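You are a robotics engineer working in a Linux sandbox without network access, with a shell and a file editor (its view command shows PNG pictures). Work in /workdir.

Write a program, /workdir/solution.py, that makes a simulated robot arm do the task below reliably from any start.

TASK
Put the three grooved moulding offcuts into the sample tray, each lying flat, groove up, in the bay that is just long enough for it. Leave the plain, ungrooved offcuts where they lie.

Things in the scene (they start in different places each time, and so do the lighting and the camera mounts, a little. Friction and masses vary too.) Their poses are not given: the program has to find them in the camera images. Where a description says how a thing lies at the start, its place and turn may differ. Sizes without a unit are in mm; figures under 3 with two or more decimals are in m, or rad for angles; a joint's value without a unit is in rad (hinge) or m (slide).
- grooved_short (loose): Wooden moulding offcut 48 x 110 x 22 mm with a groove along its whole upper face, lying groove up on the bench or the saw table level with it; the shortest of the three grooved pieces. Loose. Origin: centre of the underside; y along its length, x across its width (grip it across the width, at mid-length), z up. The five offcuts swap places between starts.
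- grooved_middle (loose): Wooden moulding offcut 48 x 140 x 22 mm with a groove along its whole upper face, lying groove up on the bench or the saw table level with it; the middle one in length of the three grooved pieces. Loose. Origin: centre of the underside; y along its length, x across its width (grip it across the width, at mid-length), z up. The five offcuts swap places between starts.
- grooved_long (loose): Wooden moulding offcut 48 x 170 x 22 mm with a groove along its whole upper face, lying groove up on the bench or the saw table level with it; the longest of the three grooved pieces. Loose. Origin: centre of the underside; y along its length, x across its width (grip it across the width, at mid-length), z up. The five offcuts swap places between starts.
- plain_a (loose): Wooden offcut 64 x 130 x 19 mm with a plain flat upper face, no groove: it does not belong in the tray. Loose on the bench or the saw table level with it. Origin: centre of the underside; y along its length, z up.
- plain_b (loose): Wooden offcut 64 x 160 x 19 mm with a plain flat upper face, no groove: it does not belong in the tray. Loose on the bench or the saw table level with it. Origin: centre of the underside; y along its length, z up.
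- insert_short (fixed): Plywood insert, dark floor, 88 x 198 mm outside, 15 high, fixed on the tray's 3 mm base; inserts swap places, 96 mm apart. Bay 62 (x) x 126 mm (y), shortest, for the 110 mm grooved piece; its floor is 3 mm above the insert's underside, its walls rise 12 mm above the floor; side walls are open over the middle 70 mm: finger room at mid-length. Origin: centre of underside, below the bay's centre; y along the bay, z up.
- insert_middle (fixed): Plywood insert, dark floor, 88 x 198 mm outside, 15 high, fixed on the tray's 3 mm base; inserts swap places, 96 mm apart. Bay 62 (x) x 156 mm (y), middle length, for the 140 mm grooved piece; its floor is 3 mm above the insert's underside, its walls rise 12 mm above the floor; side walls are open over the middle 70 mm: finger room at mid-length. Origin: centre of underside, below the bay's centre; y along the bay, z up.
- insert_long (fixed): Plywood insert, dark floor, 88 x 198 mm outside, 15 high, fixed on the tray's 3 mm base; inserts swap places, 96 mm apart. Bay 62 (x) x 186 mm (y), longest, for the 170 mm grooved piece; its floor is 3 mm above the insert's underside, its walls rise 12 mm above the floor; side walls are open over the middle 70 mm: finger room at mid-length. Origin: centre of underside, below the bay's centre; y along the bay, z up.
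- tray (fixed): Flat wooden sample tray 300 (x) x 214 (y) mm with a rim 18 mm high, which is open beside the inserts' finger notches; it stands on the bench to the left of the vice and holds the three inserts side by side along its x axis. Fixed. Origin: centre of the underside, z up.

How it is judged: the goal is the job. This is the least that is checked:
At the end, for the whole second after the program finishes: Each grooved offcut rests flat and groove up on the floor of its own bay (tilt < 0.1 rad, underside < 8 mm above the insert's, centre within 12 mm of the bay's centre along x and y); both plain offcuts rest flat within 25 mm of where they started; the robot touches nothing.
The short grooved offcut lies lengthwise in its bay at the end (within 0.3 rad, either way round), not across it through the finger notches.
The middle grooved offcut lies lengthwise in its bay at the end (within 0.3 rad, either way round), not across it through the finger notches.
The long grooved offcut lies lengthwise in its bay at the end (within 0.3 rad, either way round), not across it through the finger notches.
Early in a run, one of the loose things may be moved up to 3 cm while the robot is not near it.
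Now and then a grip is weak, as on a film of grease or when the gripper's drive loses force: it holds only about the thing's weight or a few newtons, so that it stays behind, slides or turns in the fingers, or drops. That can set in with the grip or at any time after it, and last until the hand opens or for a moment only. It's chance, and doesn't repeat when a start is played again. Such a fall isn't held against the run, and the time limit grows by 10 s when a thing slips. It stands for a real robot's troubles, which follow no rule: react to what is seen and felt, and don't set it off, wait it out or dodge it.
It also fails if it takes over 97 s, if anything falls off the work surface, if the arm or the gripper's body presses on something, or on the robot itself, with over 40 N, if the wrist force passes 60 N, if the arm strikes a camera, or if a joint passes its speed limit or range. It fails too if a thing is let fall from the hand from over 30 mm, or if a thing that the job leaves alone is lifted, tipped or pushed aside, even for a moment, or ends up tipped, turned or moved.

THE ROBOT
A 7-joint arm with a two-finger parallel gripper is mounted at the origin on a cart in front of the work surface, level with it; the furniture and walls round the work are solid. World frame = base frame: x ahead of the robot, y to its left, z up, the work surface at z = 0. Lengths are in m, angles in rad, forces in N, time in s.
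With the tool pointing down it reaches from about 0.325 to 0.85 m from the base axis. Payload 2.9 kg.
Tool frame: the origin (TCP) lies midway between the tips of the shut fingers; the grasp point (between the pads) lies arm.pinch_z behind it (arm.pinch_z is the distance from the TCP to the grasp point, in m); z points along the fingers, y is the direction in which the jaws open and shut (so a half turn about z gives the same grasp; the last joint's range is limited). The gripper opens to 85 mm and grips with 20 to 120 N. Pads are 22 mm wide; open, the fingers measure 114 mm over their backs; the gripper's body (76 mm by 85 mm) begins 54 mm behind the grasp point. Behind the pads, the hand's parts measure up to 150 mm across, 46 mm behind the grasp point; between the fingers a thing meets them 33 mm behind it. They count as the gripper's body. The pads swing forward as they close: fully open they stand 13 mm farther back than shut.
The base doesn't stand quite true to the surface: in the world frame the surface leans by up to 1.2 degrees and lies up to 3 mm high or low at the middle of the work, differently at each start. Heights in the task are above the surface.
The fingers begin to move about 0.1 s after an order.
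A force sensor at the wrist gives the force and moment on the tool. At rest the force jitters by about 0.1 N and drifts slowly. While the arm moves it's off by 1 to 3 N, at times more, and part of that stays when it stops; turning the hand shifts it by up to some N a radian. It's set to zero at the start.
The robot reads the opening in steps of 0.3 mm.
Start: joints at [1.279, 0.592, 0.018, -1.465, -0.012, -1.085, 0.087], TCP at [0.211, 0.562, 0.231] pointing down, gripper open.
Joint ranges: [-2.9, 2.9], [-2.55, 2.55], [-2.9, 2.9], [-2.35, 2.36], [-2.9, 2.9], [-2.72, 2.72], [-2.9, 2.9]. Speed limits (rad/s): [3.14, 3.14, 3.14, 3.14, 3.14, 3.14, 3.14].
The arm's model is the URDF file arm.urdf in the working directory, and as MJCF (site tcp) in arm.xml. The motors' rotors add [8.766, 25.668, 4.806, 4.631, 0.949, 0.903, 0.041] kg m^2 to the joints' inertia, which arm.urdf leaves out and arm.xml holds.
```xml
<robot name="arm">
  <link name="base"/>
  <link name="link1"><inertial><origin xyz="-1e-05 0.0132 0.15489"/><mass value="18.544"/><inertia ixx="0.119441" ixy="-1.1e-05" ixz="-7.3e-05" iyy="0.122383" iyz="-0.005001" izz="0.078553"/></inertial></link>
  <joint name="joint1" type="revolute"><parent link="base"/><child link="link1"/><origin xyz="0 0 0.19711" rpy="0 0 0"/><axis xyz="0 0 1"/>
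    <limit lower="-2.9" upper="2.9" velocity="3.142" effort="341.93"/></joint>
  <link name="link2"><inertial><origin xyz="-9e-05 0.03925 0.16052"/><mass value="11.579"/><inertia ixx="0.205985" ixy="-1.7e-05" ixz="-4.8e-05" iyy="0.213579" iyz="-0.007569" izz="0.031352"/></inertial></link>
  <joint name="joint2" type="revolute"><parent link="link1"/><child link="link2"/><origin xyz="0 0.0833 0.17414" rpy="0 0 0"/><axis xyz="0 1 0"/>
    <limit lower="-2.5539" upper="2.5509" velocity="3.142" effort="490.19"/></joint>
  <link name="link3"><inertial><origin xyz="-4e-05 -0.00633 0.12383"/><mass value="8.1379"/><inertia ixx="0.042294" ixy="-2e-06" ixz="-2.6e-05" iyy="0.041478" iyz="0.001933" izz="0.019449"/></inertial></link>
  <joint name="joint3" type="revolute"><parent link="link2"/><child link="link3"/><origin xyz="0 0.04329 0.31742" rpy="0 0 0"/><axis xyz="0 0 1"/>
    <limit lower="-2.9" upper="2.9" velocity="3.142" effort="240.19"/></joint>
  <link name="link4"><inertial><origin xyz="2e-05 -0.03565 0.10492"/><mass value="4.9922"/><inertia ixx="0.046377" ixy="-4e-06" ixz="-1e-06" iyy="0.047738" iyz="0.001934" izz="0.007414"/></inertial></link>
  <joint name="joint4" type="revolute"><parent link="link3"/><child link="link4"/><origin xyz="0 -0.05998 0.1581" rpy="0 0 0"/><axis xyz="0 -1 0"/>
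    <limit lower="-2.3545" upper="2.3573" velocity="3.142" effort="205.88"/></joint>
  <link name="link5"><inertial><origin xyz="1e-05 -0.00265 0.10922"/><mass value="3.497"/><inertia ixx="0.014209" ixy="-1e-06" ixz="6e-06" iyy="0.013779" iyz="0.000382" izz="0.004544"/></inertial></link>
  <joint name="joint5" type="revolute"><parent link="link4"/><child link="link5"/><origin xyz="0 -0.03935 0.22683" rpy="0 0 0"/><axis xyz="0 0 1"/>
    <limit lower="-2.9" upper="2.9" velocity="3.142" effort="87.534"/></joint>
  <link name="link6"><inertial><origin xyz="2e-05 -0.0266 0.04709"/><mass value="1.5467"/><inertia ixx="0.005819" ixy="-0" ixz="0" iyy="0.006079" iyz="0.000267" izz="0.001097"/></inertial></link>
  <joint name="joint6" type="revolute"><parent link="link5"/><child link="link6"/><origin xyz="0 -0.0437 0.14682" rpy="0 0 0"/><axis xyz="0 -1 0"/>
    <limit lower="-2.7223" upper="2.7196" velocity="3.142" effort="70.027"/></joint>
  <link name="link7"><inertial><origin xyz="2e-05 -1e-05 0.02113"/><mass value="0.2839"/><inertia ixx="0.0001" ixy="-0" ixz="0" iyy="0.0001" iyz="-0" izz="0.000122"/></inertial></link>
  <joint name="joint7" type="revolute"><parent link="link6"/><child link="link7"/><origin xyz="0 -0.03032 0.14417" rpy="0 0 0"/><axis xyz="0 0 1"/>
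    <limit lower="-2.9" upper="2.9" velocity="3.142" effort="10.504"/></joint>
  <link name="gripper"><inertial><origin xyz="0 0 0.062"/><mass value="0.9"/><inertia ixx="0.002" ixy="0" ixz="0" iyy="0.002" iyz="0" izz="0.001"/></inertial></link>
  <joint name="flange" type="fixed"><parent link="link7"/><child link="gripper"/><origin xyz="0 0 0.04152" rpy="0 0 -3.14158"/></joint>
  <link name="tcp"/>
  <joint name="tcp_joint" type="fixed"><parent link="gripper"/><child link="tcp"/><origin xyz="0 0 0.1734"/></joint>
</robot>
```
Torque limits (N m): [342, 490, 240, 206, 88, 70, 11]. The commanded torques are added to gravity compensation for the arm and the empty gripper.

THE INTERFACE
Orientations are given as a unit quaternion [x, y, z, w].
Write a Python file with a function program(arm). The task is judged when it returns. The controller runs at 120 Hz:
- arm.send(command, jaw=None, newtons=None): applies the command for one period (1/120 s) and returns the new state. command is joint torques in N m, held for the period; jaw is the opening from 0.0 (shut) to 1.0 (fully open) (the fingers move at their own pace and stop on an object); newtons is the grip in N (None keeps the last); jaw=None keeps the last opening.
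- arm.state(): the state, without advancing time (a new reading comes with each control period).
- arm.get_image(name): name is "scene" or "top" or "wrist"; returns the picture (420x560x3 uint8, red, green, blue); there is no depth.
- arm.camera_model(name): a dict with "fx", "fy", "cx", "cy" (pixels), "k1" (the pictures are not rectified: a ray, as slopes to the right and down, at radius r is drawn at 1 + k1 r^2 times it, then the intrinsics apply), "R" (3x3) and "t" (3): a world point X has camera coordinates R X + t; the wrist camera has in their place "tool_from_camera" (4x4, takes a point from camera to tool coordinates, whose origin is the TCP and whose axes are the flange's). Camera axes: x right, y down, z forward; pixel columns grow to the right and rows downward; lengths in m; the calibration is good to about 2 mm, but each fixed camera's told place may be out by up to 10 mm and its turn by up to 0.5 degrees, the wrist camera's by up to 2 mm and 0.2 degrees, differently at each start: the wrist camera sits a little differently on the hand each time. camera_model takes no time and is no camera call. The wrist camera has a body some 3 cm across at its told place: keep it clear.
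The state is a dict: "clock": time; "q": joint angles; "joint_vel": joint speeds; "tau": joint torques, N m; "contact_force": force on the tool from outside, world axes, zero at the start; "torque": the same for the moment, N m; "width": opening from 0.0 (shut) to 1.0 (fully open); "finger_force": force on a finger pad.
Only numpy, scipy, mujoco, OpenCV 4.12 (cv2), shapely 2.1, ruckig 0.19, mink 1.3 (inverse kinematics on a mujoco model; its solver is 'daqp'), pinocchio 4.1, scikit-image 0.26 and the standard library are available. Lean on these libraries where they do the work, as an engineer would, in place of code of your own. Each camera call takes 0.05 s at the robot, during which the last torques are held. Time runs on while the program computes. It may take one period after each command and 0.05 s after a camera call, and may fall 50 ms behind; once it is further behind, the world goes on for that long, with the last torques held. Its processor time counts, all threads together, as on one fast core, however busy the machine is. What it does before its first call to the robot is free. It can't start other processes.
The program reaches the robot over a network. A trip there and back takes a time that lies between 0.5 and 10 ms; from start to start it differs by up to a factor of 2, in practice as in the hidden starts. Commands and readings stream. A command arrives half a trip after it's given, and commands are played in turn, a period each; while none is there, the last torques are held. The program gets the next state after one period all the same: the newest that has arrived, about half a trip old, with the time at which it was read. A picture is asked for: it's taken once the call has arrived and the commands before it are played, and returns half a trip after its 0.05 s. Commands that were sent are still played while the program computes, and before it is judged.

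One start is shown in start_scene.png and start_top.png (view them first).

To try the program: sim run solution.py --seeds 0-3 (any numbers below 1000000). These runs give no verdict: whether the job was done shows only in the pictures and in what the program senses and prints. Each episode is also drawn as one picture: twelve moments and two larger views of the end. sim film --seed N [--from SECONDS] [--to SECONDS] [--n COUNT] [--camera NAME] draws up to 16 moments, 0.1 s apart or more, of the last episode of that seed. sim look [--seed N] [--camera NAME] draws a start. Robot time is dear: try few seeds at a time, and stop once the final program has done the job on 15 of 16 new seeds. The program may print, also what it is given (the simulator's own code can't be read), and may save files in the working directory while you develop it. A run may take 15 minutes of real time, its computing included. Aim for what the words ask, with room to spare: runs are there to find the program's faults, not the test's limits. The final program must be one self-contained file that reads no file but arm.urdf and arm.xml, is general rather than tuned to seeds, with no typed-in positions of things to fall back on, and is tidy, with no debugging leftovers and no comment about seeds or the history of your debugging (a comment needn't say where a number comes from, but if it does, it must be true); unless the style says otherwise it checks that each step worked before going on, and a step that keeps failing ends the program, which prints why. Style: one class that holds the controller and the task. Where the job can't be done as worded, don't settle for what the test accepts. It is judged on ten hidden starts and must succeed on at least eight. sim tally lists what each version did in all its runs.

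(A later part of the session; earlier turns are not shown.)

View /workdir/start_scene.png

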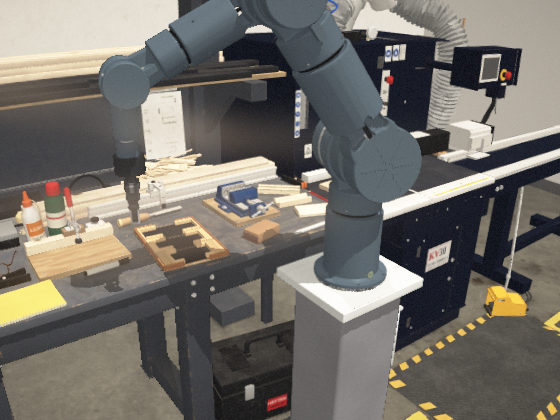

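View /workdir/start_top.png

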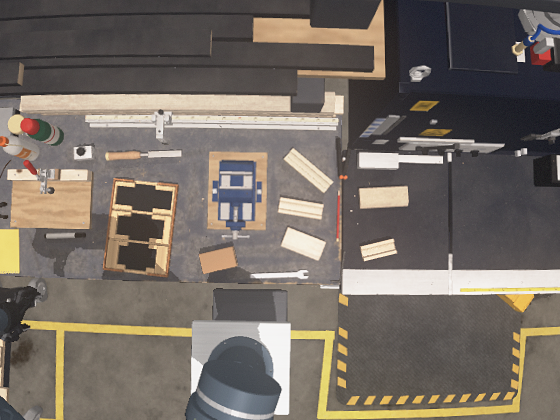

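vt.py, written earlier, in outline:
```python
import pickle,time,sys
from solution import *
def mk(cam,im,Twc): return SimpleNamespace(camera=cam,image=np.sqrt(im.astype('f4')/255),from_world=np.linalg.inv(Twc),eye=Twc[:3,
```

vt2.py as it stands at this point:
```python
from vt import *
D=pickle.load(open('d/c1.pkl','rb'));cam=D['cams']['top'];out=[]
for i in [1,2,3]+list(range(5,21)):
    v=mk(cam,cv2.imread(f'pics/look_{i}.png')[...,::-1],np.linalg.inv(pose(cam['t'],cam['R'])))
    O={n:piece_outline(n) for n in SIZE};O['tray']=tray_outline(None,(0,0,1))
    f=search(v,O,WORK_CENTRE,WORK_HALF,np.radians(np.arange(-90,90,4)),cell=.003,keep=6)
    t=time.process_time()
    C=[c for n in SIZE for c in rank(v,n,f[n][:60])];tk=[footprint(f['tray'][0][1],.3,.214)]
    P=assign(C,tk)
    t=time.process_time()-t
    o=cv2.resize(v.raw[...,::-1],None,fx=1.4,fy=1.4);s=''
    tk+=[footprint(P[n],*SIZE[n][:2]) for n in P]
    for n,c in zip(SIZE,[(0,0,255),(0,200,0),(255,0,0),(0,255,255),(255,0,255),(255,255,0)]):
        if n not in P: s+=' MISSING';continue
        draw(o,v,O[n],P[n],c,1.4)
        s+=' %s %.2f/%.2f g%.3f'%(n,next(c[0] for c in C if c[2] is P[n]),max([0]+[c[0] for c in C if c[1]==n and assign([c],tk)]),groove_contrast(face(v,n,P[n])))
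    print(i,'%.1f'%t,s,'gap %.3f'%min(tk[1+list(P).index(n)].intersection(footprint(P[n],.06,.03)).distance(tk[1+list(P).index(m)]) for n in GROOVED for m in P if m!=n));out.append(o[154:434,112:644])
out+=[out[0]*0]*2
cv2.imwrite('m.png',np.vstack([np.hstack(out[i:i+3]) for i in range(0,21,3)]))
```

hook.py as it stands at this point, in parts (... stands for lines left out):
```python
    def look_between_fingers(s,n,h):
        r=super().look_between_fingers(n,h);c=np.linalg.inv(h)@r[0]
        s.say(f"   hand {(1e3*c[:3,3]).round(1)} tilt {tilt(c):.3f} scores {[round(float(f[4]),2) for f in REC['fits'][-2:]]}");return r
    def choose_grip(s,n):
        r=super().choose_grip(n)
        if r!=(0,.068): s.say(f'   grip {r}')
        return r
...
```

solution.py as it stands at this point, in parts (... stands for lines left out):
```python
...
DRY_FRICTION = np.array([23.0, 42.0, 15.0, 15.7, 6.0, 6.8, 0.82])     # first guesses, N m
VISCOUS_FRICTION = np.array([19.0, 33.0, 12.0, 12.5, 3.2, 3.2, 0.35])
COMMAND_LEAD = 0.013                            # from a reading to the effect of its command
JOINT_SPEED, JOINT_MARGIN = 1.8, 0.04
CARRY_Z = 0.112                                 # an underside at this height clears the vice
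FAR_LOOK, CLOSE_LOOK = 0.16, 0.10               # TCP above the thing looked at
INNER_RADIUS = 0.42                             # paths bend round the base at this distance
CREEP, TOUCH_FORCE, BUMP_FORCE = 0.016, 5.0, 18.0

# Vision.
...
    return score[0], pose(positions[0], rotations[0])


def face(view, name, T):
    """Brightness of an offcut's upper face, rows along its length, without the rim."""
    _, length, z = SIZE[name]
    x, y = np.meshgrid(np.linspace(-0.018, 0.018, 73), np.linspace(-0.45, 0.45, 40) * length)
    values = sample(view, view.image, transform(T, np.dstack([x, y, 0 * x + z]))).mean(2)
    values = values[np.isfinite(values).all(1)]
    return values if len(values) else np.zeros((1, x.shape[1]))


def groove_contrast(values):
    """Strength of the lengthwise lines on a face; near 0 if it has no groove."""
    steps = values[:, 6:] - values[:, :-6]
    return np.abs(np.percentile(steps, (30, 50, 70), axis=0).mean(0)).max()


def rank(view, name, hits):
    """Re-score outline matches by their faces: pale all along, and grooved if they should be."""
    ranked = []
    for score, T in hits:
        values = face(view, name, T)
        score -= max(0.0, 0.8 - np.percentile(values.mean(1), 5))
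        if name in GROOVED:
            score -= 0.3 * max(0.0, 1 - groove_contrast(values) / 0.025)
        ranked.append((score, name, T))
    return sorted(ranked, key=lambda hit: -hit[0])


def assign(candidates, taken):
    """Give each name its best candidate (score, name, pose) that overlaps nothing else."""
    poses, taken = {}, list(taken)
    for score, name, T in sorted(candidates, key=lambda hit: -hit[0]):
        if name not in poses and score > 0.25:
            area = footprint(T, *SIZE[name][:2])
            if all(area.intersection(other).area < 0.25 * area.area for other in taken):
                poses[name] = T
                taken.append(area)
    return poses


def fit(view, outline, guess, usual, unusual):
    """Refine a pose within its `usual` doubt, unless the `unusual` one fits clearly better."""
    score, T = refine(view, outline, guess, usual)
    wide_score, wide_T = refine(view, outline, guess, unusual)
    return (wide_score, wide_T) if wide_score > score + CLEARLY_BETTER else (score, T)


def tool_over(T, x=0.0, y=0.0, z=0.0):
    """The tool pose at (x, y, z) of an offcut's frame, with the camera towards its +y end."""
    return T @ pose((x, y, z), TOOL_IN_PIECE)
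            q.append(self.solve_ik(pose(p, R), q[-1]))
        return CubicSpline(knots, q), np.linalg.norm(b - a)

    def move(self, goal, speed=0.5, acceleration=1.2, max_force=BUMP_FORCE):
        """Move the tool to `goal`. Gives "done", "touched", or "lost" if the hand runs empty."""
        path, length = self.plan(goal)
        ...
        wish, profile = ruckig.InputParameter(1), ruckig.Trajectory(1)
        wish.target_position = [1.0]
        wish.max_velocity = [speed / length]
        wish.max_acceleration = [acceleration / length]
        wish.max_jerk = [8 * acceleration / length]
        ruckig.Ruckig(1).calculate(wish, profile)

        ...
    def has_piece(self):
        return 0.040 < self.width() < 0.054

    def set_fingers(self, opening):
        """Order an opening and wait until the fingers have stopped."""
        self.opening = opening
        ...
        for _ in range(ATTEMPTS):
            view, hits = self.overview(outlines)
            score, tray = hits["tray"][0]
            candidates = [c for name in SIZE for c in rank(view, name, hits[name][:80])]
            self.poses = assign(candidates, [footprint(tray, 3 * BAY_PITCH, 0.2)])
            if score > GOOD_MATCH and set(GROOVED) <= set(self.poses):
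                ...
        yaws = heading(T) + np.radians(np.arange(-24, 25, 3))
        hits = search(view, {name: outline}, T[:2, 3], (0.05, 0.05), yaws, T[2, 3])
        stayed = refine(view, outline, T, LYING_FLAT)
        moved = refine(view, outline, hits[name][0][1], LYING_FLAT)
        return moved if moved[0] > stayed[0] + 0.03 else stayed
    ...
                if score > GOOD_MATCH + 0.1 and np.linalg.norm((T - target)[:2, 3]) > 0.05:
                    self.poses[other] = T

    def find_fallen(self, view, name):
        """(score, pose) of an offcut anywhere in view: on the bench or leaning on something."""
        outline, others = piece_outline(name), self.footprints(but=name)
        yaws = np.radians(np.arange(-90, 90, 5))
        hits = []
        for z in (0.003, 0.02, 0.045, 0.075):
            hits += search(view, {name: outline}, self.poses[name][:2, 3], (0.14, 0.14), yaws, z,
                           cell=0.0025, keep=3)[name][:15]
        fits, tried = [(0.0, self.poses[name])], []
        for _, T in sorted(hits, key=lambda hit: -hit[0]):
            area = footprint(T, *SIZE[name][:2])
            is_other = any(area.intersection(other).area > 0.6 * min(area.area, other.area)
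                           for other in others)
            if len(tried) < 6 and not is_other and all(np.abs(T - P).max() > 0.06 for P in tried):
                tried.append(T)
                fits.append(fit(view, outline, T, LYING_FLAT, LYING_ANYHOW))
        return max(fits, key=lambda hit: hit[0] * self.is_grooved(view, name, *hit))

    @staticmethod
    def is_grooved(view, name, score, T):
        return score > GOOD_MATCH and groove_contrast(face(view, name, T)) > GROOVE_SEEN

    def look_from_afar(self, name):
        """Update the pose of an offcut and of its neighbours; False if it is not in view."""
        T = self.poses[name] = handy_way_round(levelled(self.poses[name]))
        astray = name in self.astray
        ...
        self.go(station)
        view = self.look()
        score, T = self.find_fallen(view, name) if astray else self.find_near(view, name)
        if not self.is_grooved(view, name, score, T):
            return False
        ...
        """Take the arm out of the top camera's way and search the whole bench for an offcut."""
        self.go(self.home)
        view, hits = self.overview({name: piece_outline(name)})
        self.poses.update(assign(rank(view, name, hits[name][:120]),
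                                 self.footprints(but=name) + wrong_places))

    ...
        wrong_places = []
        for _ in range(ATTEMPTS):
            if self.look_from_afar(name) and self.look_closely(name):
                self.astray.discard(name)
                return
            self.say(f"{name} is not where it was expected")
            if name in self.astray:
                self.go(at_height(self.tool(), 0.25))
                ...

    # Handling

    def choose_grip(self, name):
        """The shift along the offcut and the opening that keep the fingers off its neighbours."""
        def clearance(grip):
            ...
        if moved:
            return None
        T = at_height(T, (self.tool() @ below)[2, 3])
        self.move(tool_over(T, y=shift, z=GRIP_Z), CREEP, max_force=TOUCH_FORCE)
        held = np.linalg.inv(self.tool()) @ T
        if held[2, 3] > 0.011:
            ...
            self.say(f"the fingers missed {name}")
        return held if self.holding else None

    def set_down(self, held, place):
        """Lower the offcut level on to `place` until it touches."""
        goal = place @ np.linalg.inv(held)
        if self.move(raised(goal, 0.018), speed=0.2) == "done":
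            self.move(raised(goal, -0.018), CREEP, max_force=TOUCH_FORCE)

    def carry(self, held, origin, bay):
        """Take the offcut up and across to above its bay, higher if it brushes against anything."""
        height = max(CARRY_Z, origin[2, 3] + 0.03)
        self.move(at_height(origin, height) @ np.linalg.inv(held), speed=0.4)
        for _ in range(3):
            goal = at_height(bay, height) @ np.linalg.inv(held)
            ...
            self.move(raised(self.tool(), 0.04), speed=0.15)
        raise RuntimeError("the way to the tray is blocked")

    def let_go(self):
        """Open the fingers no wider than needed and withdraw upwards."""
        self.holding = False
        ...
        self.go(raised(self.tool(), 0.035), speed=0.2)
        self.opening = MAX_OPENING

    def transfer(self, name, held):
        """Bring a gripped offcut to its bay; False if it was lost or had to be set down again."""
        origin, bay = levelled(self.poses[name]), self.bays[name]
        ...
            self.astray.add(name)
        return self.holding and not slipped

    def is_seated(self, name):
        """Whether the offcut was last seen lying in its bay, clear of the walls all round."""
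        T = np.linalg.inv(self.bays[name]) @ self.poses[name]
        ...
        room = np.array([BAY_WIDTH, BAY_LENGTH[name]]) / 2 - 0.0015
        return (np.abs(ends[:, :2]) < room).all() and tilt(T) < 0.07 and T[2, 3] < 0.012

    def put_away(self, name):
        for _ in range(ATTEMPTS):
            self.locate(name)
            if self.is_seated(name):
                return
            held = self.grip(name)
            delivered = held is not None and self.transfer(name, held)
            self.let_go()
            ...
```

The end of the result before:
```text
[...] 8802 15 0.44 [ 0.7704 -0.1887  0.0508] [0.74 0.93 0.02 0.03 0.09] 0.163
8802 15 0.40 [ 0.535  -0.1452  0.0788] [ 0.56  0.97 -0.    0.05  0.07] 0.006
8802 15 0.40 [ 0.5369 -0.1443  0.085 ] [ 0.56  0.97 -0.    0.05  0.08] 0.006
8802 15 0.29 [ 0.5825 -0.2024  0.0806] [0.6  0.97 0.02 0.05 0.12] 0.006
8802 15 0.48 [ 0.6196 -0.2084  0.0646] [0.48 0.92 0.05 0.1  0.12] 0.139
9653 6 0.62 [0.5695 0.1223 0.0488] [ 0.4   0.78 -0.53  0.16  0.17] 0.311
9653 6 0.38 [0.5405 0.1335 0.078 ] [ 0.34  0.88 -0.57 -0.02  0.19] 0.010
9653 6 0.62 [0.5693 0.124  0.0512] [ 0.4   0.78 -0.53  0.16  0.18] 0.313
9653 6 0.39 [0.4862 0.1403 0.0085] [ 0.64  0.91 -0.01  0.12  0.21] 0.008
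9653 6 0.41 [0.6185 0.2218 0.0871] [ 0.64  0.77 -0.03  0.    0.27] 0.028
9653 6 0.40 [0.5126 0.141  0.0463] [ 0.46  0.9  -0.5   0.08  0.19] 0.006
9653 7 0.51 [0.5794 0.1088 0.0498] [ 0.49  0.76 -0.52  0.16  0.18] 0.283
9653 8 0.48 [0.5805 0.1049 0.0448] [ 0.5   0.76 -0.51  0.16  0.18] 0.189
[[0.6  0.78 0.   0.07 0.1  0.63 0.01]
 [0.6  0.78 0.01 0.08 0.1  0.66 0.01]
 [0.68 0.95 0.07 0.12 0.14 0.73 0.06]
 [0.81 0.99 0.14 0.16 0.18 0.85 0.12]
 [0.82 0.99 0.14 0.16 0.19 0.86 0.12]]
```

```bash
cd /workdir; cat > vt4.py <<'E'
from vt import *
D=pickle.load(open('d/c1.pkl','rb'));cam=D['cams']['top']
for i in [1,6,8,10,14,15,19]:
    v=mk(cam,cv2.imread(f'pics/look_{i}.png')[...,::-1],np.linalg.inv(pose(cam['t'],cam['R'])))
    O={n:piece_outline(n) for n in SIZE};O['tray']=tray_outline(None,(0,0,1))
    f=search(v,O,WORK_CENTRE,WORK_HALF,np.radians(np.arange(-90,90,4)),cell=.003,keep=6)
    C=[c for n in SIZE for c in rank(v,n,f[n][:80])];tk=[footprint(f['tray'][0][1],.3,.214)]
    P=assign(C,tk);tk+=[footprint(P[n],*SIZE[n][:2]) for n in P]
    for n in GROOVED:
        c=max([c for c in C if c[1]==n and assign([c],tk)],key=lambda c:c[0],default=None)
        if c: print(i,n,'%.2f'%next(k[0] for k in C if k[2] is P[n]),'%.2f'%c[0],c[2][:2,3],'%.2f %.3f %.2f'%(heading(c[2]),groove_contrast(face(v,n,c[2])),np.percentile(face(v,n,c[2]),10)), '%.2f'%np.percentile(face(v,n,P[n]),10))
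E
python3 vt4.py
```

```text
1 short 0.80 0.34 [0.5932 0.0388] -0.03 0.072 0.58 0.85
1 middle 0.71 0.46 [ 0.6797 -0.4273] 0.17 0.044 0.93 0.88
1 long 0.74 0.45 [ 0.6804 -0.4442] 0.10 0.054 0.81 0.92
6 short 0.80 0.44 [ 0.6519 -0.4321] 0.10 0.021 0.96 0.84
6 middle 0.70 0.47 [ 0.6538 -0.4253] -0.10 0.079 0.96 0.88
6 long 0.45 0.43 [ 0.6565 -0.4467] 0.10 0.075 0.71 0.87
8 short 0.72 0.41 [ 0.6758 -0.4031] -0.17 0.039 0.95 0.85
8 middle 0.70 0.46 [ 0.6733 -0.4122] -0.10 0.030 0.95 0.86
8 long 0.78 0.47 [ 0.6761 -0.4326] 0.10 0.025 0.83 0.91
10 short 0.73 0.45 [ 0.6518 -0.4354] -0.17 0.050 0.95 0.86
10 middle 0.72 0.50 [ 0.6513 -0.4491] -0.10 0.065 0.95 0.85
10 long 0.81 0.44 [ 0.6527 -0.4682] 0.10 0.041 0.77 0.88
14 short 0.48 0.35 [0.5925 0.0208] -0.03 0.082 0.63 0.86
14 middle 0.72 0.43 [ 0.6799 -0.4456] 0.17 0.030 0.90 0.89
14 long 0.80 0.45 [ 0.6789 -0.4594] 0.10 0.026 0.90 0.92
15 short 0.71 0.40 [ 0.246  -0.0818] 0.03 0.156 0.67 0.88
15 middle 0.79 0.48 [ 0.6469 -0.4336] -0.10 0.025 0.95 0.80
15 long 0.81 0.45 [ 0.6508 -0.4503] 0.10 0.064 0.89 0.91
19 short 0.68 0.43 [ 0.6534 -0.4266] -0.17 0.048 0.95 0.87
19 middle 0.72 0.46 [ 0.6525 -0.4372] -0.10 0.069 0.95 0.88
19 long 0.80 0.47 [ 0.6548 -0.4589] 0.10 0.037 0.79 0.90
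```

```bash
cd /workdir; python3 - <<'E'
s=open('solution.py').read()
a=s.index('def face(');b=s.index('def assign(')
s=s[:a]+'''def face(view, name, T):
    """Colours of an offcut's upper face, in rows along its length, without the rim."""
    _, length, z = SIZE[name]
    x, y = np.meshgrid(np.linspace(-0.018, 0.018, 73), np.linspace(-0.45, 0.45, 40) * length)
    colours = sample(view, view.image, transform(T, np.dstack([x, y, 0 * x + z])))
    colours = colours[np.isfinite(colours).all((1, 2))]
    return colours if len(colours) else np.ones((1, x.shape[1], 3))


def groove_contrast(colours):
    """Strength of the lengthwise lines on a face; near 0 if it has no groove."""
    steps = (colours[:, 6:] - colours[:, :-6]).mean(2)
    return np.abs(np.percentile(steps, (30, 50, 70), axis=0).mean(0)).max()


def is_one_wood(colours):
    """Whether a face has one hue throughout and nothing on it darker than a shadow."""
    brightness = colours.mean(2) + 1e-3
    dark, light = np.percentile(brightness, (8, 95))
    cool, warm = np.percentile((colours[..., 0] - colours[..., 2]) / brightness, (5, 95))
    return dark > 0.55 * light and warm - cool < 0.2


def distinct(hits, count):
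    """The best `count` of the (score, pose) hits that have no better one close by."""
    kept = []
    for score, T in sorted(hits, key=lambda hit: -hit[0]):
        if all(np.linalg.norm((T - P)[:3, 3]) > 0.04 for _, P in kept):
            kept.append((score, T))
        if len(kept) == count:
            break
    return kept


def rank(view, name, hits):
    """Re-score outline matches by their faces: pale all along, and grooved if they should be."""
    ranked = []
    for score, T in distinct(hits, 30):
        colours = face(view, name, T)
        score -= max(0.0, 0.8 - np.percentile(colours.mean((1, 2)), 5))
        if name in GROOVED:
            score -= 0.3 * max(0.0, 1 - groove_contrast(colours) / GROOVE_SEEN)
        ranked.append((score, name, T))
    return ranked


'''+s[b:]
s=s.replace("hits[name][:80]","hits[name]").replace("hits[name][:120]","hits[name]")
a=s.index('    def find_fallen(');b=s.index('    def look_from_afar(')
s=s[:a]+'''    def find_fallen(self, view, name):
        """(score, pose) of an offcut anywhere in view: on the bench or leaning on something."""
        outline, others = piece_outline(name), self.footprints(but=name)
        yaws = np.radians(np.arange(-90, 90, 5))
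        hits = []
        for z in (0.003, 0.02, 0.045, 0.075):
            hits += search(view, {name: outline}, self.poses[name][:2, 3], (0.15, 0.15), yaws, z,
                           cell=0.0025, keep=3)[name]
        fits = [(0.0, self.poses[name])]
        for _, T in distinct(hits, 12):
            area = footprint(T, *SIZE[name][:2])
            is_other = any(area.intersection(other).area > 0.6 * min(area.area, other.area)
                           for other in others)
            if not is_other and abs(T[0, 3] - WORK_CENTRE[0]) < WORK_HALF[0]:
                fits.append(fit(view, outline, T, LYING_FLAT, LYING_ANYHOW))
        return max(fits, key=lambda hit: hit[0] * self.is_genuine(view, name, *hit))

    def is_genuine(self, view, name, score, T):
        """Whether a match is the offcut, groove up; one amid the clutter gets a stricter test."""
        colours = face(view, name, T)
        return (score > GOOD_MATCH and groove_contrast(colours) > GROOVE_SEEN
                and (name not in self.astray or is_one_wood(colours)))

'''+s[b:]
s=s.replace("self.is_grooved(","self.is_genuine(")
a=s.index('    def choose_grip(');b=s.index('    def set_down(')
s=s[:a]+'''    def choose_grip(self, name, shifts):
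        """The shift along the offcut and the opening that keep the fingers off its neighbours."""
        def clearance(grip):
            shift, opening = grip
            fingers = footprint(self.poses[name] @ pose((0, shift, 0)),
                                opening + 2 * FINGER_THICKNESS, PAD_WIDTH + 0.006)
            return min([0.005] + [fingers.distance(other) - fingers.intersection(other).area / 0.02
                                  for other in self.footprints(but=name)])

        return max(itertools.product(shifts, (0.068, 0.062, 0.057)), key=clearance)

    def grip(self, name, shifts):
        """Close the fingers on an offcut; gives its pose in the tool frame, or None."""
        T = self.poses[name]
        T = levelled(T) if tilt(T) < 0.06 else T
        shift, self.opening = self.choose_grip(name, shifts)
        amid_clutter = name in self.astray
        self.astray.discard(name)
        outcome = self.move(tool_over(T, y=shift, z=0.028), *((0.04, 8.0) if amid_clutter else (0.25,)))
        if outcome == "done":
            below, moved = self.look_between_fingers(name, np.linalg.inv(self.tool()) @ T)
            if moved:
                return None
            T = at_height(T, (self.tool() @ below)[2, 3])
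            self.move(tool_over(T, y=shift, z=GRIP_Z), CREEP, TOUCH_FORCE)
        held = np.linalg.inv(self.tool()) @ T
        if held[2, 3] > 0.011:
            self.say(f"the hand met something on the way down to {name}")
            shifts.remove(shift)
            return None
        self.set_fingers(0.0)
        self.holding = self.has_piece()
        if not self.holding:
            self.say(f"the fingers missed {name}")
        return held if self.holding else None

'''+s[b:]
s=s.replace("        outcome = self.move(tool_over(T, y=shift, z=0.028), *((0.04, 8.0) if amid_clutter else (0.25,)))\n","        outcome = self.move(tool_over(T, y=shift, z=0.028), speed, limit)\n").replace("        amid_clutter = name in self.astray\n","        speed, limit = (0.04, 8.0) if name in self.astray else (0.25, BUMP_FORCE)\n")
s=s.replace("                self.astray.discard(name)\n                return\n","                return\n")
s=s.replace("def move(self, goal, speed=0.5, acceleration=1.2, max_force=BUMP_FORCE):","def move(self, goal, speed=0.5, max_force=BUMP_FORCE):").replace("[acceleration / length]","[ACCELERATION / length]").replace("8 * acceleration /","8 * ACCELERATION /")
s=s.replace("JOINT_SPEED, JOINT_MARGIN = 1.8, 0.04","ACCELERATION, JOINT_SPEED, JOINT_MARGIN = 1.2, 1.8, 0.04").replace("CREEP, max_force=TOUCH_FORCE","CREEP, TOUCH_FORCE")
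a=s.index('    def carry(');b=s.index('    def let_go(')
s=s[:a]+'''    def carry(self, held, bay):
        """Take the raised offcut across to above its bay, higher if it brushes against anything."""
        height = (self.tool() @ held)[2, 3]
        for _ in range(3):
            goal = at_height(bay, height) @ np.linalg.inv(held)
            if not self.holding or self.move(goal, speed=0.4) != "touched":
                return
            height += 0.04
            self.move(raised(self.tool(), 0.04), speed=0.15)
        raise RuntimeError("the way to the tray is blocked")

'''+s[b:]
a=s.index('    def transfer(');b=s.index('    def is_seated(')
s=s[:a]+'''    def lift(self, name, held, origin):
        """Raise a gripped offcut to carrying height; gives its pose in the hand and if it's firm."""
        self.move(raised(self.tool(), 0.025), speed=0.15)
        if not self.grip_is_firm():
            return held, False
        held, slipped = self.look_between_fingers(name, held)
        if slipped or not self.grip_is_firm():
            return held, False
        height = max(CARRY_Z, origin[2, 3] + 0.03)
        self.move(at_height(origin, height) @ np.linalg.inv(held), speed=0.4)
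        return held, self.grip_is_firm()

    def transfer(self, name, held):
        """Bring a gripped offcut to its bay; False if it was lost or had to be set down again."""
        origin, bay = self.poses[name], self.bays[name]
        held, firm = self.lift(name, held, origin if tilt(origin) > 0.06 else levelled(origin))
        if firm:
            self.carry(held, bay)
            if self.holding:
                held, _ = self.look_between_fingers(name, held)
        else:
            self.say(f"the grip on {name} is weak")
        if self.holding:
            self.set_down(held, bay if firm else origin)
        if self.holding:
            self.poses[name] = self.tool() @ held
        elif firm:
            self.say(f"{name} left the fingers near {self.tool()[:3, 3].round(3)}")
            self.poses[name] = at_height(self.tool() @ held, 0.0)
            self.astray.add(name)
        return self.holding and firm

'''+s[b:]
s=s.replace("held, firm = self.lift(name, held, origin if tilt(origin) > 0.06 else levelled(origin))","held, firm = self.lift(name, held, origin)").replace("self.move(at_height(origin, height) @","self.move(at_height(levelled(origin), height) @")
s=s.replace('''    def set_fingers(''','''    def grip_is_firm(self):
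        self.holding = self.holding and self.has_piece()
        return self.holding and self.state["finger_force"] > 0.4 * GRIP_FORCE

    def set_fingers(''')
s=s.replace('''    def put_away(self, name):
''','''    def put_away(self, name):
        shifts = [0.0, -0.016, 0.016, -0.008, 0.008]    # grip places along it, best first
''').replace("held = self.grip(name)","held = self.grip(name, shifts)")
s=s.replace('"""Lower the offcut level on to','"""Lower the offcut on to')
open('solution.py','w').write(s)
h=open('hook.py').read().replace("choose_grip(s,n)","choose_grip(s,n,x)").replace("choose_grip(n)","choose_grip(n,x)")
open('hook.py','w').write(h)
E
sed -i 's/f\[n\]\[:60\]/f[n]/' vt2.py; python3 vt2.py | cut -c1-135; sed -n '/^class/,$p' solution.py
```

```text
1 0.1  short 0.80/0.33 g0.088 middle 0.71/0.41 g0.058 long 0.74/0.45 g0.030 plain_a 0.71/0.50 g0.009 plain_b 0.78/0.27 g0.022 gap 0.061
2 0.1  short 0.68/0.41 g0.066 middle 0.79/0.39 g0.055 long 0.65/0.44 g0.031 plain_a 0.66/0.44 g0.015 plain_b 0.58/0.26 g0.011 gap 0.063
3 0.1  short 0.80/0.38 g0.060 middle 0.69/0.36 g0.058 long 0.80/0.32 g0.032 plain_a 0.69/0.49 g0.010 plain_b 0.61/0.00 g0.018 gap 0.034
5 0.1  short 0.82/0.35 g0.105 middle 0.69/0.37 g0.057 long 0.62/0.42 g0.022 plain_a 0.81/0.44 g0.006 plain_b 0.65/0.29 g0.010 gap 0.040
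6 0.1  short 0.80/0.38 g0.095 middle 0.70/0.34 g0.071 long 0.45/0.38 g0.125 plain_a 0.61/0.33 g0.006 plain_b 0.59/0.31 g0.014 gap 0.034
7 0.1  short 0.70/0.34 g0.082 middle 0.79/0.32 g0.072 long 0.69/0.31 g0.083 plain_a 0.65/0.40 g0.007 plain_b 0.58/0.00 g0.010 gap 0.061
8 0.1  short 0.72/0.34 g0.100 middle 0.70/0.33 g0.068 long 0.69/0.27 g0.018 plain_a 0.71/0.51 g0.009 plain_b 0.77/0.00 g0.019 gap 0.059
9 0.1  short 0.79/0.32 g0.058 middle 0.67/0.34 g0.046 long 0.78/0.32 g0.038 plain_a 0.65/0.44 g0.004 plain_b 0.61/0.30 g0.012 gap 0.047
10 0.1  short 0.73/0.32 g0.091 middle 0.72/0.35 g0.090 long 0.81/0.30 g0.098 plain_a 0.64/0.47 g0.015 plain_b 0.77/0.28 g0.026 gap 0.02
11 0.1  short 0.70/0.37 g0.069 middle 0.78/0.35 g0.053 long 0.80/0.35 g0.052 plain_a 0.65/0.43 g0.011 plain_b 0.54/0.28 g0.012 gap 0.07
12 0.1  short 0.73/0.40 g0.111 middle 0.71/0.41 g0.117 long 0.79/0.31 g0.095 plain_a 0.70/0.55 g0.022 plain_b 0.67/0.26 g0.035 gap 0.04
13 0.1  short 0.71/0.31 g0.077 middle 0.79/0.36 g0.105 long 0.67/0.00 g0.030 plain_a 0.81/0.44 g0.011 plain_b 0.56/0.00 g0.019 gap 0.05
14 0.1  short 0.48/0.35 g0.088 middle 0.72/0.41 g0.056 long 0.80/0.31 g0.067 plain_a 0.68/0.47 g0.006 plain_b 0.60/0.00 g0.016 gap 0.04
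15 0.1  short 0.71/0.40 g0.070 middle 0.79/0.39 g0.144 long 0.81/0.35 g0.070 plain_a 0.71/0.54 g0.004 plain_b 0.67/0.34 g0.009 gap 0.03
16 0.1  short 0.77/0.35 g0.116 middle 0.65/0.40 g0.054 long 0.70/0.34 g0.034 plain_a 0.64/0.39 g0.007 plain_b 0.79/0.33 g0.012 gap 0.04
17 0.1  short 0.70/0.37 g0.064 middle 0.67/0.28 g0.059 long 0.69/0.40 g0.026 plain_a 0.80/0.42 g0.008 plain_b 0.70/0.30 g0.018 gap 0.03
18 0.1  short 0.69/0.32 g0.070 middle 0.79/0.35 g0.101 long 0.72/0.29 g0.060 plain_a 0.78/0.39 g0.015 plain_b 0.57/0.00 g0.013 gap 0.06
19 0.1  short 0.68/0.34 g0.065 middle 0.72/0.34 g0.076 long 0.80/0.47 g0.070 plain_a 0.68/0.46 g0.007 plain_b 0.72/0.26 g0.013 gap 0.04
20 0.1  short 0.73/0.36 g0.081 middle 0.82/0.33 g0.105 long 0.69/0.34 g0.034 plain_a 0.62/0.46 g0.011 plain_b 0.77/0.29 g0.012 gap 0.05
class OffcutSorter:
    """The torque controller and the task."""

    def __init__(self, arm):
        cv2.setNumThreads(1)
        self.model = mujoco.MjModel.from_xml_path("arm.xml")
        self.model.opt.gravity[:] = 0               # the robot compensates for it
        self.model.opt.disableflags |= mujoco.mjtDisableBit.mjDSBL_CONSTRAINT
        self.data = mujoco.MjData(self.model)
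        self.configuration = mink.Configuration(self.model)
        self.tool_task = mink.FrameTask("tcp", "site", position_cost=1.0, orientation_cost=0.5)
        self.elbow_task = mink.PostureTask(self.model, cost=np.array([0, 0, 0.1, 0, 0.005, 0, 0]))
        self.elbow_task.set_target(np.zeros(7))
        self.friction = DRY_FRICTION.copy()
        self.integral = np.zeros(7)
        self.opening = MAX_OPENING
        self.holding = False
        self.poses = {}                             # where each offcut is believed to be
        self.bays = {}
        self.done = set()
        self.astray = set()                         # offcuts that left the hand unasked
        self.arm = arm
        self.cameras = {name: arm.camera_model(name) for name in ("top", "wrist")}
        self.state = arm.state()
        self.home = self.tool()

    def say(self, text):
        print(f"{self.state['clock']:5.1f} s  {text}")

    # Control

    def tool(self):
        self.data.qpos[:] = self.state["q"]
        mujoco.mj_kinematics(self.model, self.data)
        return pose(self.data.site_xpos[0], self.data.site_xmat[0].reshape(3, 3))

    def inverse_dynamics(self, q, velocity, acceleration):
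        self.data.qpos[:], self.data.qvel[:], self.data.qacc[:] = q, velocity, acceleration
        mujoco.mj_inverse(self.model, self.data)
        return self.data.qfrc_inverse.copy()

    def send(self, torque):
        self.state = self.arm.send(torque, self.opening / MAX_OPENING, GRIP_FORCE)

    def rest(self, seconds):
        """Only damp the joints: their dry friction holds the arm, without pressing on anything."""
        self.integral[:] = 0
        for _ in range(round(seconds / DT)):
            braking = np.clip(-0.6 * KD * self.state["joint_vel"], -4, 4)
            self.send(self.inverse_dynamics(self.state["q"], 0, braking))

    def servo(self, now, ahead):
        """One period of computed-torque control; the references are (q, velocity, acceleration)."""
        error = now[0] - self.state["q"]
        self.integral = np.clip(self.integral + KI * DT * error, -4, 4)
        feedback = self.inverse_dynamics(
            ahead[0], 0, KP * error + KD * (now[1] - self.state["joint_vel"]) + self.integral)
        learning = np.sign(now[1]) * (np.abs(now[1]) > 0.05)
        self.friction = np.clip(self.friction + 2.0 * DT * feedback * learning,
                                0.4 * DRY_FRICTION, 1.8 * DRY_FRICTION)
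        direction = np.clip((ahead[1] + 8.0 * error) / 0.01, -1, 1)
        self.send(self.inverse_dynamics(*ahead) + feedback
                  + self.friction * direction + VISCOUS_FRICTION * ahead[1])

    def solve_ik(self, T, q):
        self.configuration.update(q)
        self.tool_task.set_target(mink.SE3.from_matrix(T))
        for _ in range(20):
            step = mink.solve_ik(self.configuration, [self.tool_task, self.elbow_task], 1.0,
                                 "daqp", damping=1e-7, limits=[])
            self.configuration.integrate_inplace(step / max(1.0, np.abs(step).max() / 0.3), 1.0)
            if np.abs(step).max() < 0.003:
                break
        q = self.configuration.q
        missed = np.linalg.norm(self.tool_task.compute_error(self.configuration)[:3]) > 0.001
        if missed or (np.abs(q) > self.model.jnt_range[:, 1] - JOINT_MARGIN).any():
            raise RuntimeError(f"the tool cannot reach {T[:3, 3].round(3)}")
        return q

    def plan(self, goal):
        """Joint angles as a spline over 0..1 for a line to `goal` that keeps off the base."""
        start = self.tool()
        a, b = start[:3, 3], goal[:3, 3]
        inner = min(np.hypot(*a[:2]), np.hypot(*b[:2]), INNER_RADIUS)
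        yaw = np.arctan2(b[1], b[0]) - np.arctan2(a[1], a[0]) + bearing(goal) - bearing(start)
        lean = Rotation.from_matrix(start[:3, :3].T @ turn(-yaw) @ goal[:3, :3]).as_rotvec()
        knots = np.linspace(0, 1, 4 + int(np.linalg.norm(b - a) / 0.08))
        q = [self.state["q"]]
        for s in knots[1:]:
            p = a + s * (b - a)
            p[:2] *= max(1.0, inner / np.hypot(*p[:2]))
            R = turn(s * yaw) @ start[:3, :3] @ Rotation.from_rotvec(s * lean).as_matrix()
            q.append(self.solve_ik(pose(p, R), q[-1]))
        return CubicSpline(knots, q), np.linalg.norm(b - a)

    def move(self, goal, speed=0.5, max_force=BUMP_FORCE):
        """Move the tool to `goal`. Gives "done", "touched", or "lost" if the hand runs empty."""
        path, length = self.plan(goal)
        joint_rate = np.abs(path(np.linspace(0, 1, 30), 1)).max()
        length = max(length, joint_rate * 0.5 / JOINT_SPEED, 1e-4)
        wish, profile = ruckig.InputParameter(1), ruckig.Trajectory(1)
        wish.target_position = [1.0]
        wish.max_velocity = [speed / length]
        wish.max_acceleration = [ACCELERATION / length]
        wish.max_jerk = [8 * ACCELERATION / length]
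        ruckig.Ruckig(1).calculate(wish, profile)

        def progress(t):
            return profile.at_time(np.clip(t, 0, profile.duration))

        def reference(t):
            (s,), (ds,), (dds,) = progress(t)
            return path(s), path(s, 1) * ds, path(s, 1) * dds + path(s, 2) * ds * ds

        self.rest(3 * DT)
        began, force = self.state["clock"] + COMMAND_LEAD, self.state["contact_force"]
        outcome = "done"
        while True:
            t = self.state["clock"] - began
            now = reference(t)
            settled = np.abs(now[0] - self.state["q"]).max() < 0.001
            if t > profile.duration + (0.0 if settled else 0.2):
                break
            if self.felt(force, goal[:3, 3] - self.tool()[:3, 3]) > max_force:
                outcome = "touched"
                break
            if self.holding and not self.has_piece():
                outcome, self.holding = "lost", False
                wish.current_position, wish.current_velocity, wish.current_acceleration = progress(t)
                wish.control_interface = ruckig.ControlInterface.Velocity
                ruckig.Ruckig(1).calculate(wish, profile)
                began = self.state["clock"]
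                continue
            self.servo(now, reference(t + COMMAND_LEAD))
        self.rest(0.3 if outcome == "touched" and speed > CREEP else 0.05)
        return outcome

    def felt(self, baseline, travel):
        """The outside force since `baseline`, less any relief of a push from below on rising."""
        change = self.state["contact_force"] - baseline
        if travel[2] > 0:
            return min(np.linalg.norm(change), np.linalg.norm(self.state["contact_force"]))
        return np.linalg.norm(change)

    def go(self, goal, speed=0.5):
        """A move with an empty hand, on which nothing should be met."""
        if self.move(goal, speed) == "touched":
            raise RuntimeError(f"the hand bumped into something at {self.tool()[:3, 3].round(3)}")

    def width(self):
        return self.state["width"] * MAX_OPENING

    def has_piece(self):
        return 0.040 < self.width() < 0.054

    def grip_is_firm(self):
        self.holding = self.holding and self.has_piece()
        return self.holding and self.state["finger_force"] > 0.4 * GRIP_FORCE

    def set_fingers(self, opening):
        """Order an opening and wait until the fingers have stopped."""
        self.opening = opening
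        self.rest(0.2)
        for _ in range(20):
            before = self.width()
            self.rest(0.08)
            if abs(self.width() - before) < 0.0004:
                break

    # Seeing

    def look(self, name="wrist"):
        self.rest(0.05)
        self.send(np.zeros(7))
        picture = self.arm.get_image(name)
        self.state = self.arm.state()
        camera = self.cameras[name]
        if name == "wrist":
            to_world = self.tool() @ camera["tool_from_camera"]
        else:
            to_world = np.linalg.inv(pose(camera["t"], camera["R"]))
        return SimpleNamespace(camera=camera, from_world=np.linalg.inv(to_world),
                               eye=to_world[:3, 3], image=np.sqrt(picture.astype(np.float32) / 255))

    def footprints(self, but):
        return [footprint(T, *SIZE[name][:2]) for name, T in self.poses.items() if name != but]

    def overview(self, outlines):
        view = self.look("top")
        yaws = np.radians(np.arange(-90, 90, 4))
        return view, search(view, outlines, WORK_CENTRE, WORK_HALF, yaws, cell=0.003, keep=6)

    def survey(self):
        """Find the offcuts and the tray from above; gives the tray's rough pose."""
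        outlines = {name: piece_outline(name) for name in SIZE}
        outlines["tray"] = tray_outline(None, eye=(0, 0, 1))
        for _ in range(ATTEMPTS):
            view, hits = self.overview(outlines)
            score, tray = hits["tray"][0]
            candidates = [c for name in SIZE for c in rank(view, name, hits[name])]
            self.poses = assign(candidates, [footprint(tray, 3 * BAY_PITCH, 0.2)])
            if score > GOOD_MATCH and set(GROOVED) <= set(self.poses):
                return tray
        raise RuntimeError("the top camera does not show the tray and three grooved offcuts")

    def measure_tray(self, tray):
        """Find which insert is where and the pose of each bay's floor."""
        tray = handy_way_round(tray)
        for attempt in range(ATTEMPTS):
            self.go(tool_over(tray, y=-0.015 * attempt, z=0.21 + 0.01 * attempt))
            view = self.look()
            eye = transform(np.linalg.inv(tray), view.eye)
            outlines = {order: tray_outline(order, eye) for order in itertools.permutations(GROOVED)}
            yaws = heading(tray) + np.radians(np.arange(-6, 7, 2))
            hits = search(view, outlines, tray[:2, 3], (0.035, 0.035), yaws)
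            second, order = sorted(hits, key=lambda o: hits[o][0][0])[-2:]
            score, T = refine(view, outlines[order], hits[order][0][1], LYING_FLAT)
            if score > GOOD_MATCH and hits[order][0][0] > hits[second][0][0] + CLEARLY_BETTER:
                for k, name in enumerate(order):
                    self.bays[name] = levelled(T @ pose(((k - 1) * BAY_PITCH, 0, FLOOR_Z)))
                self.say(f"tray at {T[:3, 3].round(3)}, bays {', '.join(order)}")
                return
        raise RuntimeError("the wrist camera cannot tell the tray's bays apart")

    def find_near(self, view, name):
        """(score, pose) of an offcut that lies where it is believed to, or has been moved a bit."""
        T, outline = self.poses[name], piece_outline(name)
        yaws = heading(T) + np.radians(np.arange(-24, 25, 3))
        hits = search(view, {name: outline}, T[:2, 3], (0.05, 0.05), yaws, T[2, 3])
        stayed = refine(view, outline, T, LYING_FLAT)
        moved = refine(view, outline, hits[name][0][1], LYING_FLAT)
        return moved if moved[0] > stayed[0] + 0.03 else stayed

    def update_neighbours(self, view, name):
        """Measure the offcuts near enough to the named one to be in the fingers' way."""
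        target = self.poses[name]
        for other in sorted(set(self.poses) - {name} - self.done):
            if footprint(target, 0.19, 0.12).intersects(footprint(self.poses[other], *SIZE[other][:2])):
                score, T = self.find_near(view, other)
                if score > GOOD_MATCH + 0.1 and np.linalg.norm((T - target)[:2, 3]) > 0.05:
                    self.poses[other] = T

    def find_fallen(self, view, name):
        """(score, pose) of an offcut anywhere in view: on the bench or leaning on something."""
        outline, others = piece_outline(name), self.footprints(but=name)
        yaws = np.radians(np.arange(-90, 90, 5))
        hits = []
        for z in (0.003, 0.02, 0.045, 0.075):
            hits += search(view, {name: outline}, self.poses[name][:2, 3], (0.15, 0.15), yaws, z,
                           cell=0.0025, keep=3)[name]
        fits = [(0.0, self.poses[name])]
        for _, T in distinct(hits, 12):
            area = footprint(T, *SIZE[name][:2])
            is_other = any(area.intersection(other).area > 0.6 * min(area.area, other.area)
                           for other in others)
            if not is_other and abs(T[0, 3] - WORK_CENTRE[0]) < WORK_HALF[0]:
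                fits.append(fit(view, outline, T, LYING_FLAT, LYING_ANYHOW))
        return max(fits, key=lambda hit: hit[0] * self.is_genuine(view, name, *hit))

    def is_genuine(self, view, name, score, T):
        """Whether a match is the offcut, groove up; one amid the clutter gets a stricter test."""
        colours = face(view, name, T)
        return (score > GOOD_MATCH and groove_contrast(colours) > GROOVE_SEEN
                and (name not in self.astray or is_one_wood(colours)))

    def look_from_afar(self, name):
        """Update the pose of an offcut and of its neighbours; False if it is not in view."""
        T = self.poses[name] = handy_way_round(levelled(self.poses[name]))
        astray = name in self.astray
        if astray:
            station = at_height(tool_over(T), 0.25)
            station[0, 3] = np.clip(station[0, 3], 0.35, 0.60)      # clear of the timber rack
        else:
            station = tool_over(T, z=FAR_LOOK)
        self.go(station)
        view = self.look()
        score, T = self.find_fallen(view, name) if astray else self.find_near(view, name)
        if not self.is_genuine(view, name, score, T):
            return False
        self.poses[name] = handy_way_round(T) if astray else T
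        self.update_neighbours(view, name)
        return True

    def look_closely(self, name):
        """Measure an offcut from over its end, where none of its side faces shows."""
        camera = self.cameras["wrist"]["tool_from_camera"][:3, 3]
        along = SIZE[name][1] / 2 - 0.008 - camera[0]
        for _ in range(2):
            before = self.poses[name]
            station = tool_over(levelled(before), -camera[1], along, CLOSE_LOOK)
            self.go(at_height(station, max(station[2, 3], CLOSE_LOOK)))
            view = self.look()
            score, T = self.find_near(view, name)
            leaning = refine(view, piece_outline(name), before, LYING_ANYHOW)
            if leaning[0] > score + CLEARLY_BETTER:
                score, T = leaning
            if not self.is_genuine(view, name, score, T):
                return False
            self.poses[name] = T
            if np.linalg.norm((T - before)[:2, 3]) < 0.008:
                break
        self.update_neighbours(view, name)
        return True

    def look_from_above(self, name, wrong_places):
        """Take the arm out of the top camera's way and search the whole bench for an offcut."""
        self.go(self.home)
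        view, hits = self.overview({name: piece_outline(name)})
        self.poses.update(assign(rank(view, name, hits[name]),
                                 self.footprints(but=name) + wrong_places))

    def locate(self, name):
        """Measure where an offcut lies, widening the search until it is seen groove up."""
        wrong_places = []
        for _ in range(ATTEMPTS):
            if self.look_from_afar(name) and self.look_closely(name):
                return
            self.say(f"{name} is not where it was expected")
            if name in self.astray:
                self.go(at_height(self.tool(), 0.25))
                self.look_from_above(name, wrong_places)
                wrong_places.append(footprint(self.poses[name], *SIZE[name][:2]))
            self.astray.add(name)
        raise RuntimeError(f"the {name} offcut is nowhere to be seen lying groove up")

    def look_between_fingers(self, name, expected):
        """An offcut's pose in the tool frame, and whether it has shifted from the `expected` one."""
        view, outline = self.look(), piece_outline(name)
        guess = self.tool() @ expected
        score, T = fit(view, outline[outline[:, 3] > 0], guess, HELD_FIRMLY, HELD_LOOSELY)
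        change = np.linalg.inv(guess) @ T
        seen = score > GOOD_MATCH
        shifted = not seen or np.linalg.norm(change[:3, 3]) > 0.008 or tilt(change) > 0.12
        if shifted:
            self.say(f"{name} has shifted between the fingers")
        return (expected @ change if seen else expected), shifted

    # Handling

    def choose_grip(self, name, shifts):
        """The shift along the offcut and the opening that keep the fingers off its neighbours."""
        def clearance(grip):
            shift, opening = grip
            fingers = footprint(self.poses[name] @ pose((0, shift, 0)),
                                opening + 2 * FINGER_THICKNESS, PAD_WIDTH + 0.006)
            return min([0.005] + [fingers.distance(other) - fingers.intersection(other).area / 0.02
                                  for other in self.footprints(but=name)])

        return max(itertools.product(shifts, (0.068, 0.062, 0.057)), key=clearance)

    def grip(self, name, shifts):
        """Close the fingers on an offcut; gives its pose in the tool frame, or None."""
        T = self.poses[name]
        T = levelled(T) if tilt(T) < 0.06 else T
        shift, self.opening = self.choose_grip(name, shifts)
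        speed, limit = (0.04, 8.0) if name in self.astray else (0.25, BUMP_FORCE)
        self.astray.discard(name)
        outcome = self.move(tool_over(T, y=shift, z=0.028), speed, limit)
        if outcome == "done":
            below, moved = self.look_between_fingers(name, np.linalg.inv(self.tool()) @ T)
            if moved:
                return None
            T = at_height(T, (self.tool() @ below)[2, 3])
            self.move(tool_over(T, y=shift, z=GRIP_Z), CREEP, TOUCH_FORCE)
        held = np.linalg.inv(self.tool()) @ T
        if held[2, 3] > 0.011:
            self.say(f"the hand met something on the way down to {name}")
            shifts.remove(shift)
            return None
        self.set_fingers(0.0)
        self.holding = self.has_piece()
        if not self.holding:
            self.say(f"the fingers missed {name}")
        return held if self.holding else None

    def set_down(self, held, place):
        """Lower the offcut on to `place` until it touches."""
        goal = place @ np.linalg.inv(held)
        if self.move(raised(goal, 0.018), speed=0.2) == "done":
            self.move(raised(goal, -0.018), CREEP, TOUCH_FORCE)

    def carry(self, held, bay):
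        """Take the raised offcut across to above its bay, higher if it brushes against anything."""
        height = (self.tool() @ held)[2, 3]
        for _ in range(3):
            goal = at_height(bay, height) @ np.linalg.inv(held)
            if not self.holding or self.move(goal, speed=0.4) != "touched":
                return
            height += 0.04
            self.move(raised(self.tool(), 0.04), speed=0.15)
        raise RuntimeError("the way to the tray is blocked")

    def let_go(self):
        """Open the fingers no wider than needed and withdraw upwards."""
        self.holding = False
        self.set_fingers(max(self.opening, 0.062))
        self.go(raised(self.tool(), 0.035), speed=0.2)
        self.opening = MAX_OPENING

    def lift(self, name, held, origin):
        """Raise a gripped offcut to carrying height; gives its pose in the hand and if it's firm."""
        self.move(raised(self.tool(), 0.025), speed=0.15)
        if not self.grip_is_firm():
            return held, False
        held, slipped = self.look_between_fingers(name, held)
        if slipped or not self.grip_is_firm():
            return held, False
        height = max(CARRY_Z, origin[2, 3] + 0.03)
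        self.move(at_height(levelled(origin), height) @ np.linalg.inv(held), speed=0.4)
        return held, self.grip_is_firm()

    def transfer(self, name, held):
        """Bring a gripped offcut to its bay; False if it was lost or had to be set down again."""
        origin, bay = self.poses[name], self.bays[name]
        held, firm = self.lift(name, held, origin)
        if firm:
            self.carry(held, bay)
            if self.holding:
                held, _ = self.look_between_fingers(name, held)
        else:
            self.say(f"the grip on {name} is weak")
        if self.holding:
            self.set_down(held, bay if firm else origin)
        if self.holding:
            self.poses[name] = self.tool() @ held
        elif firm:
            self.say(f"{name} left the fingers near {self.tool()[:3, 3].round(3)}")
            self.poses[name] = at_height(self.tool() @ held, 0.0)
            self.astray.add(name)
        return self.holding and firm

    def is_seated(self, name):
        """Whether the offcut was last seen lying in its bay, clear of the walls all round."""
        T = np.linalg.inv(self.bays[name]) @ self.poses[name]
        ends = transform(T, corners(*SIZE[name][:2]))
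        room = np.array([BAY_WIDTH, BAY_LENGTH[name]]) / 2 - 0.0015
        return (np.abs(ends[:, :2]) < room).all() and tilt(T) < 0.07 and T[2, 3] < 0.012

    def put_away(self, name):
        shifts = [0.0, -0.016, 0.016, -0.008, 0.008]    # grip places along it, best first
        for _ in range(ATTEMPTS):
            self.locate(name)
            if self.is_seated(name):
                return
            held = self.grip(name, shifts)
            delivered = held is not None and self.transfer(name, held)
            self.let_go()
            if delivered and self.look_closely(name) and self.is_seated(name):
                return
        raise RuntimeError(f"the {name} offcut is not in its bay after {ATTEMPTS} attempts")

    def run(self):
        self.measure_tray(self.survey())
        for name in sorted(GROOVED, key=lambda n: -self.poses[n][1, 3]):
            self.put_away(name)
            self.done.add(name)
            offset = transform(np.linalg.inv(self.bays[name]), self.poses[name][:3, 3])
            self.say(f"{name} lies in its bay, {(1000 * offset).round(1)} mm off centre")
        self.rest(0.1)


def program(arm):
    sorter = OffcutSorter(arm)
    try:
        sorter.run()
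    except RuntimeError as reason:
        sorter.say(f"stopped: {reason}")
        sorter.rest(0.3)
```

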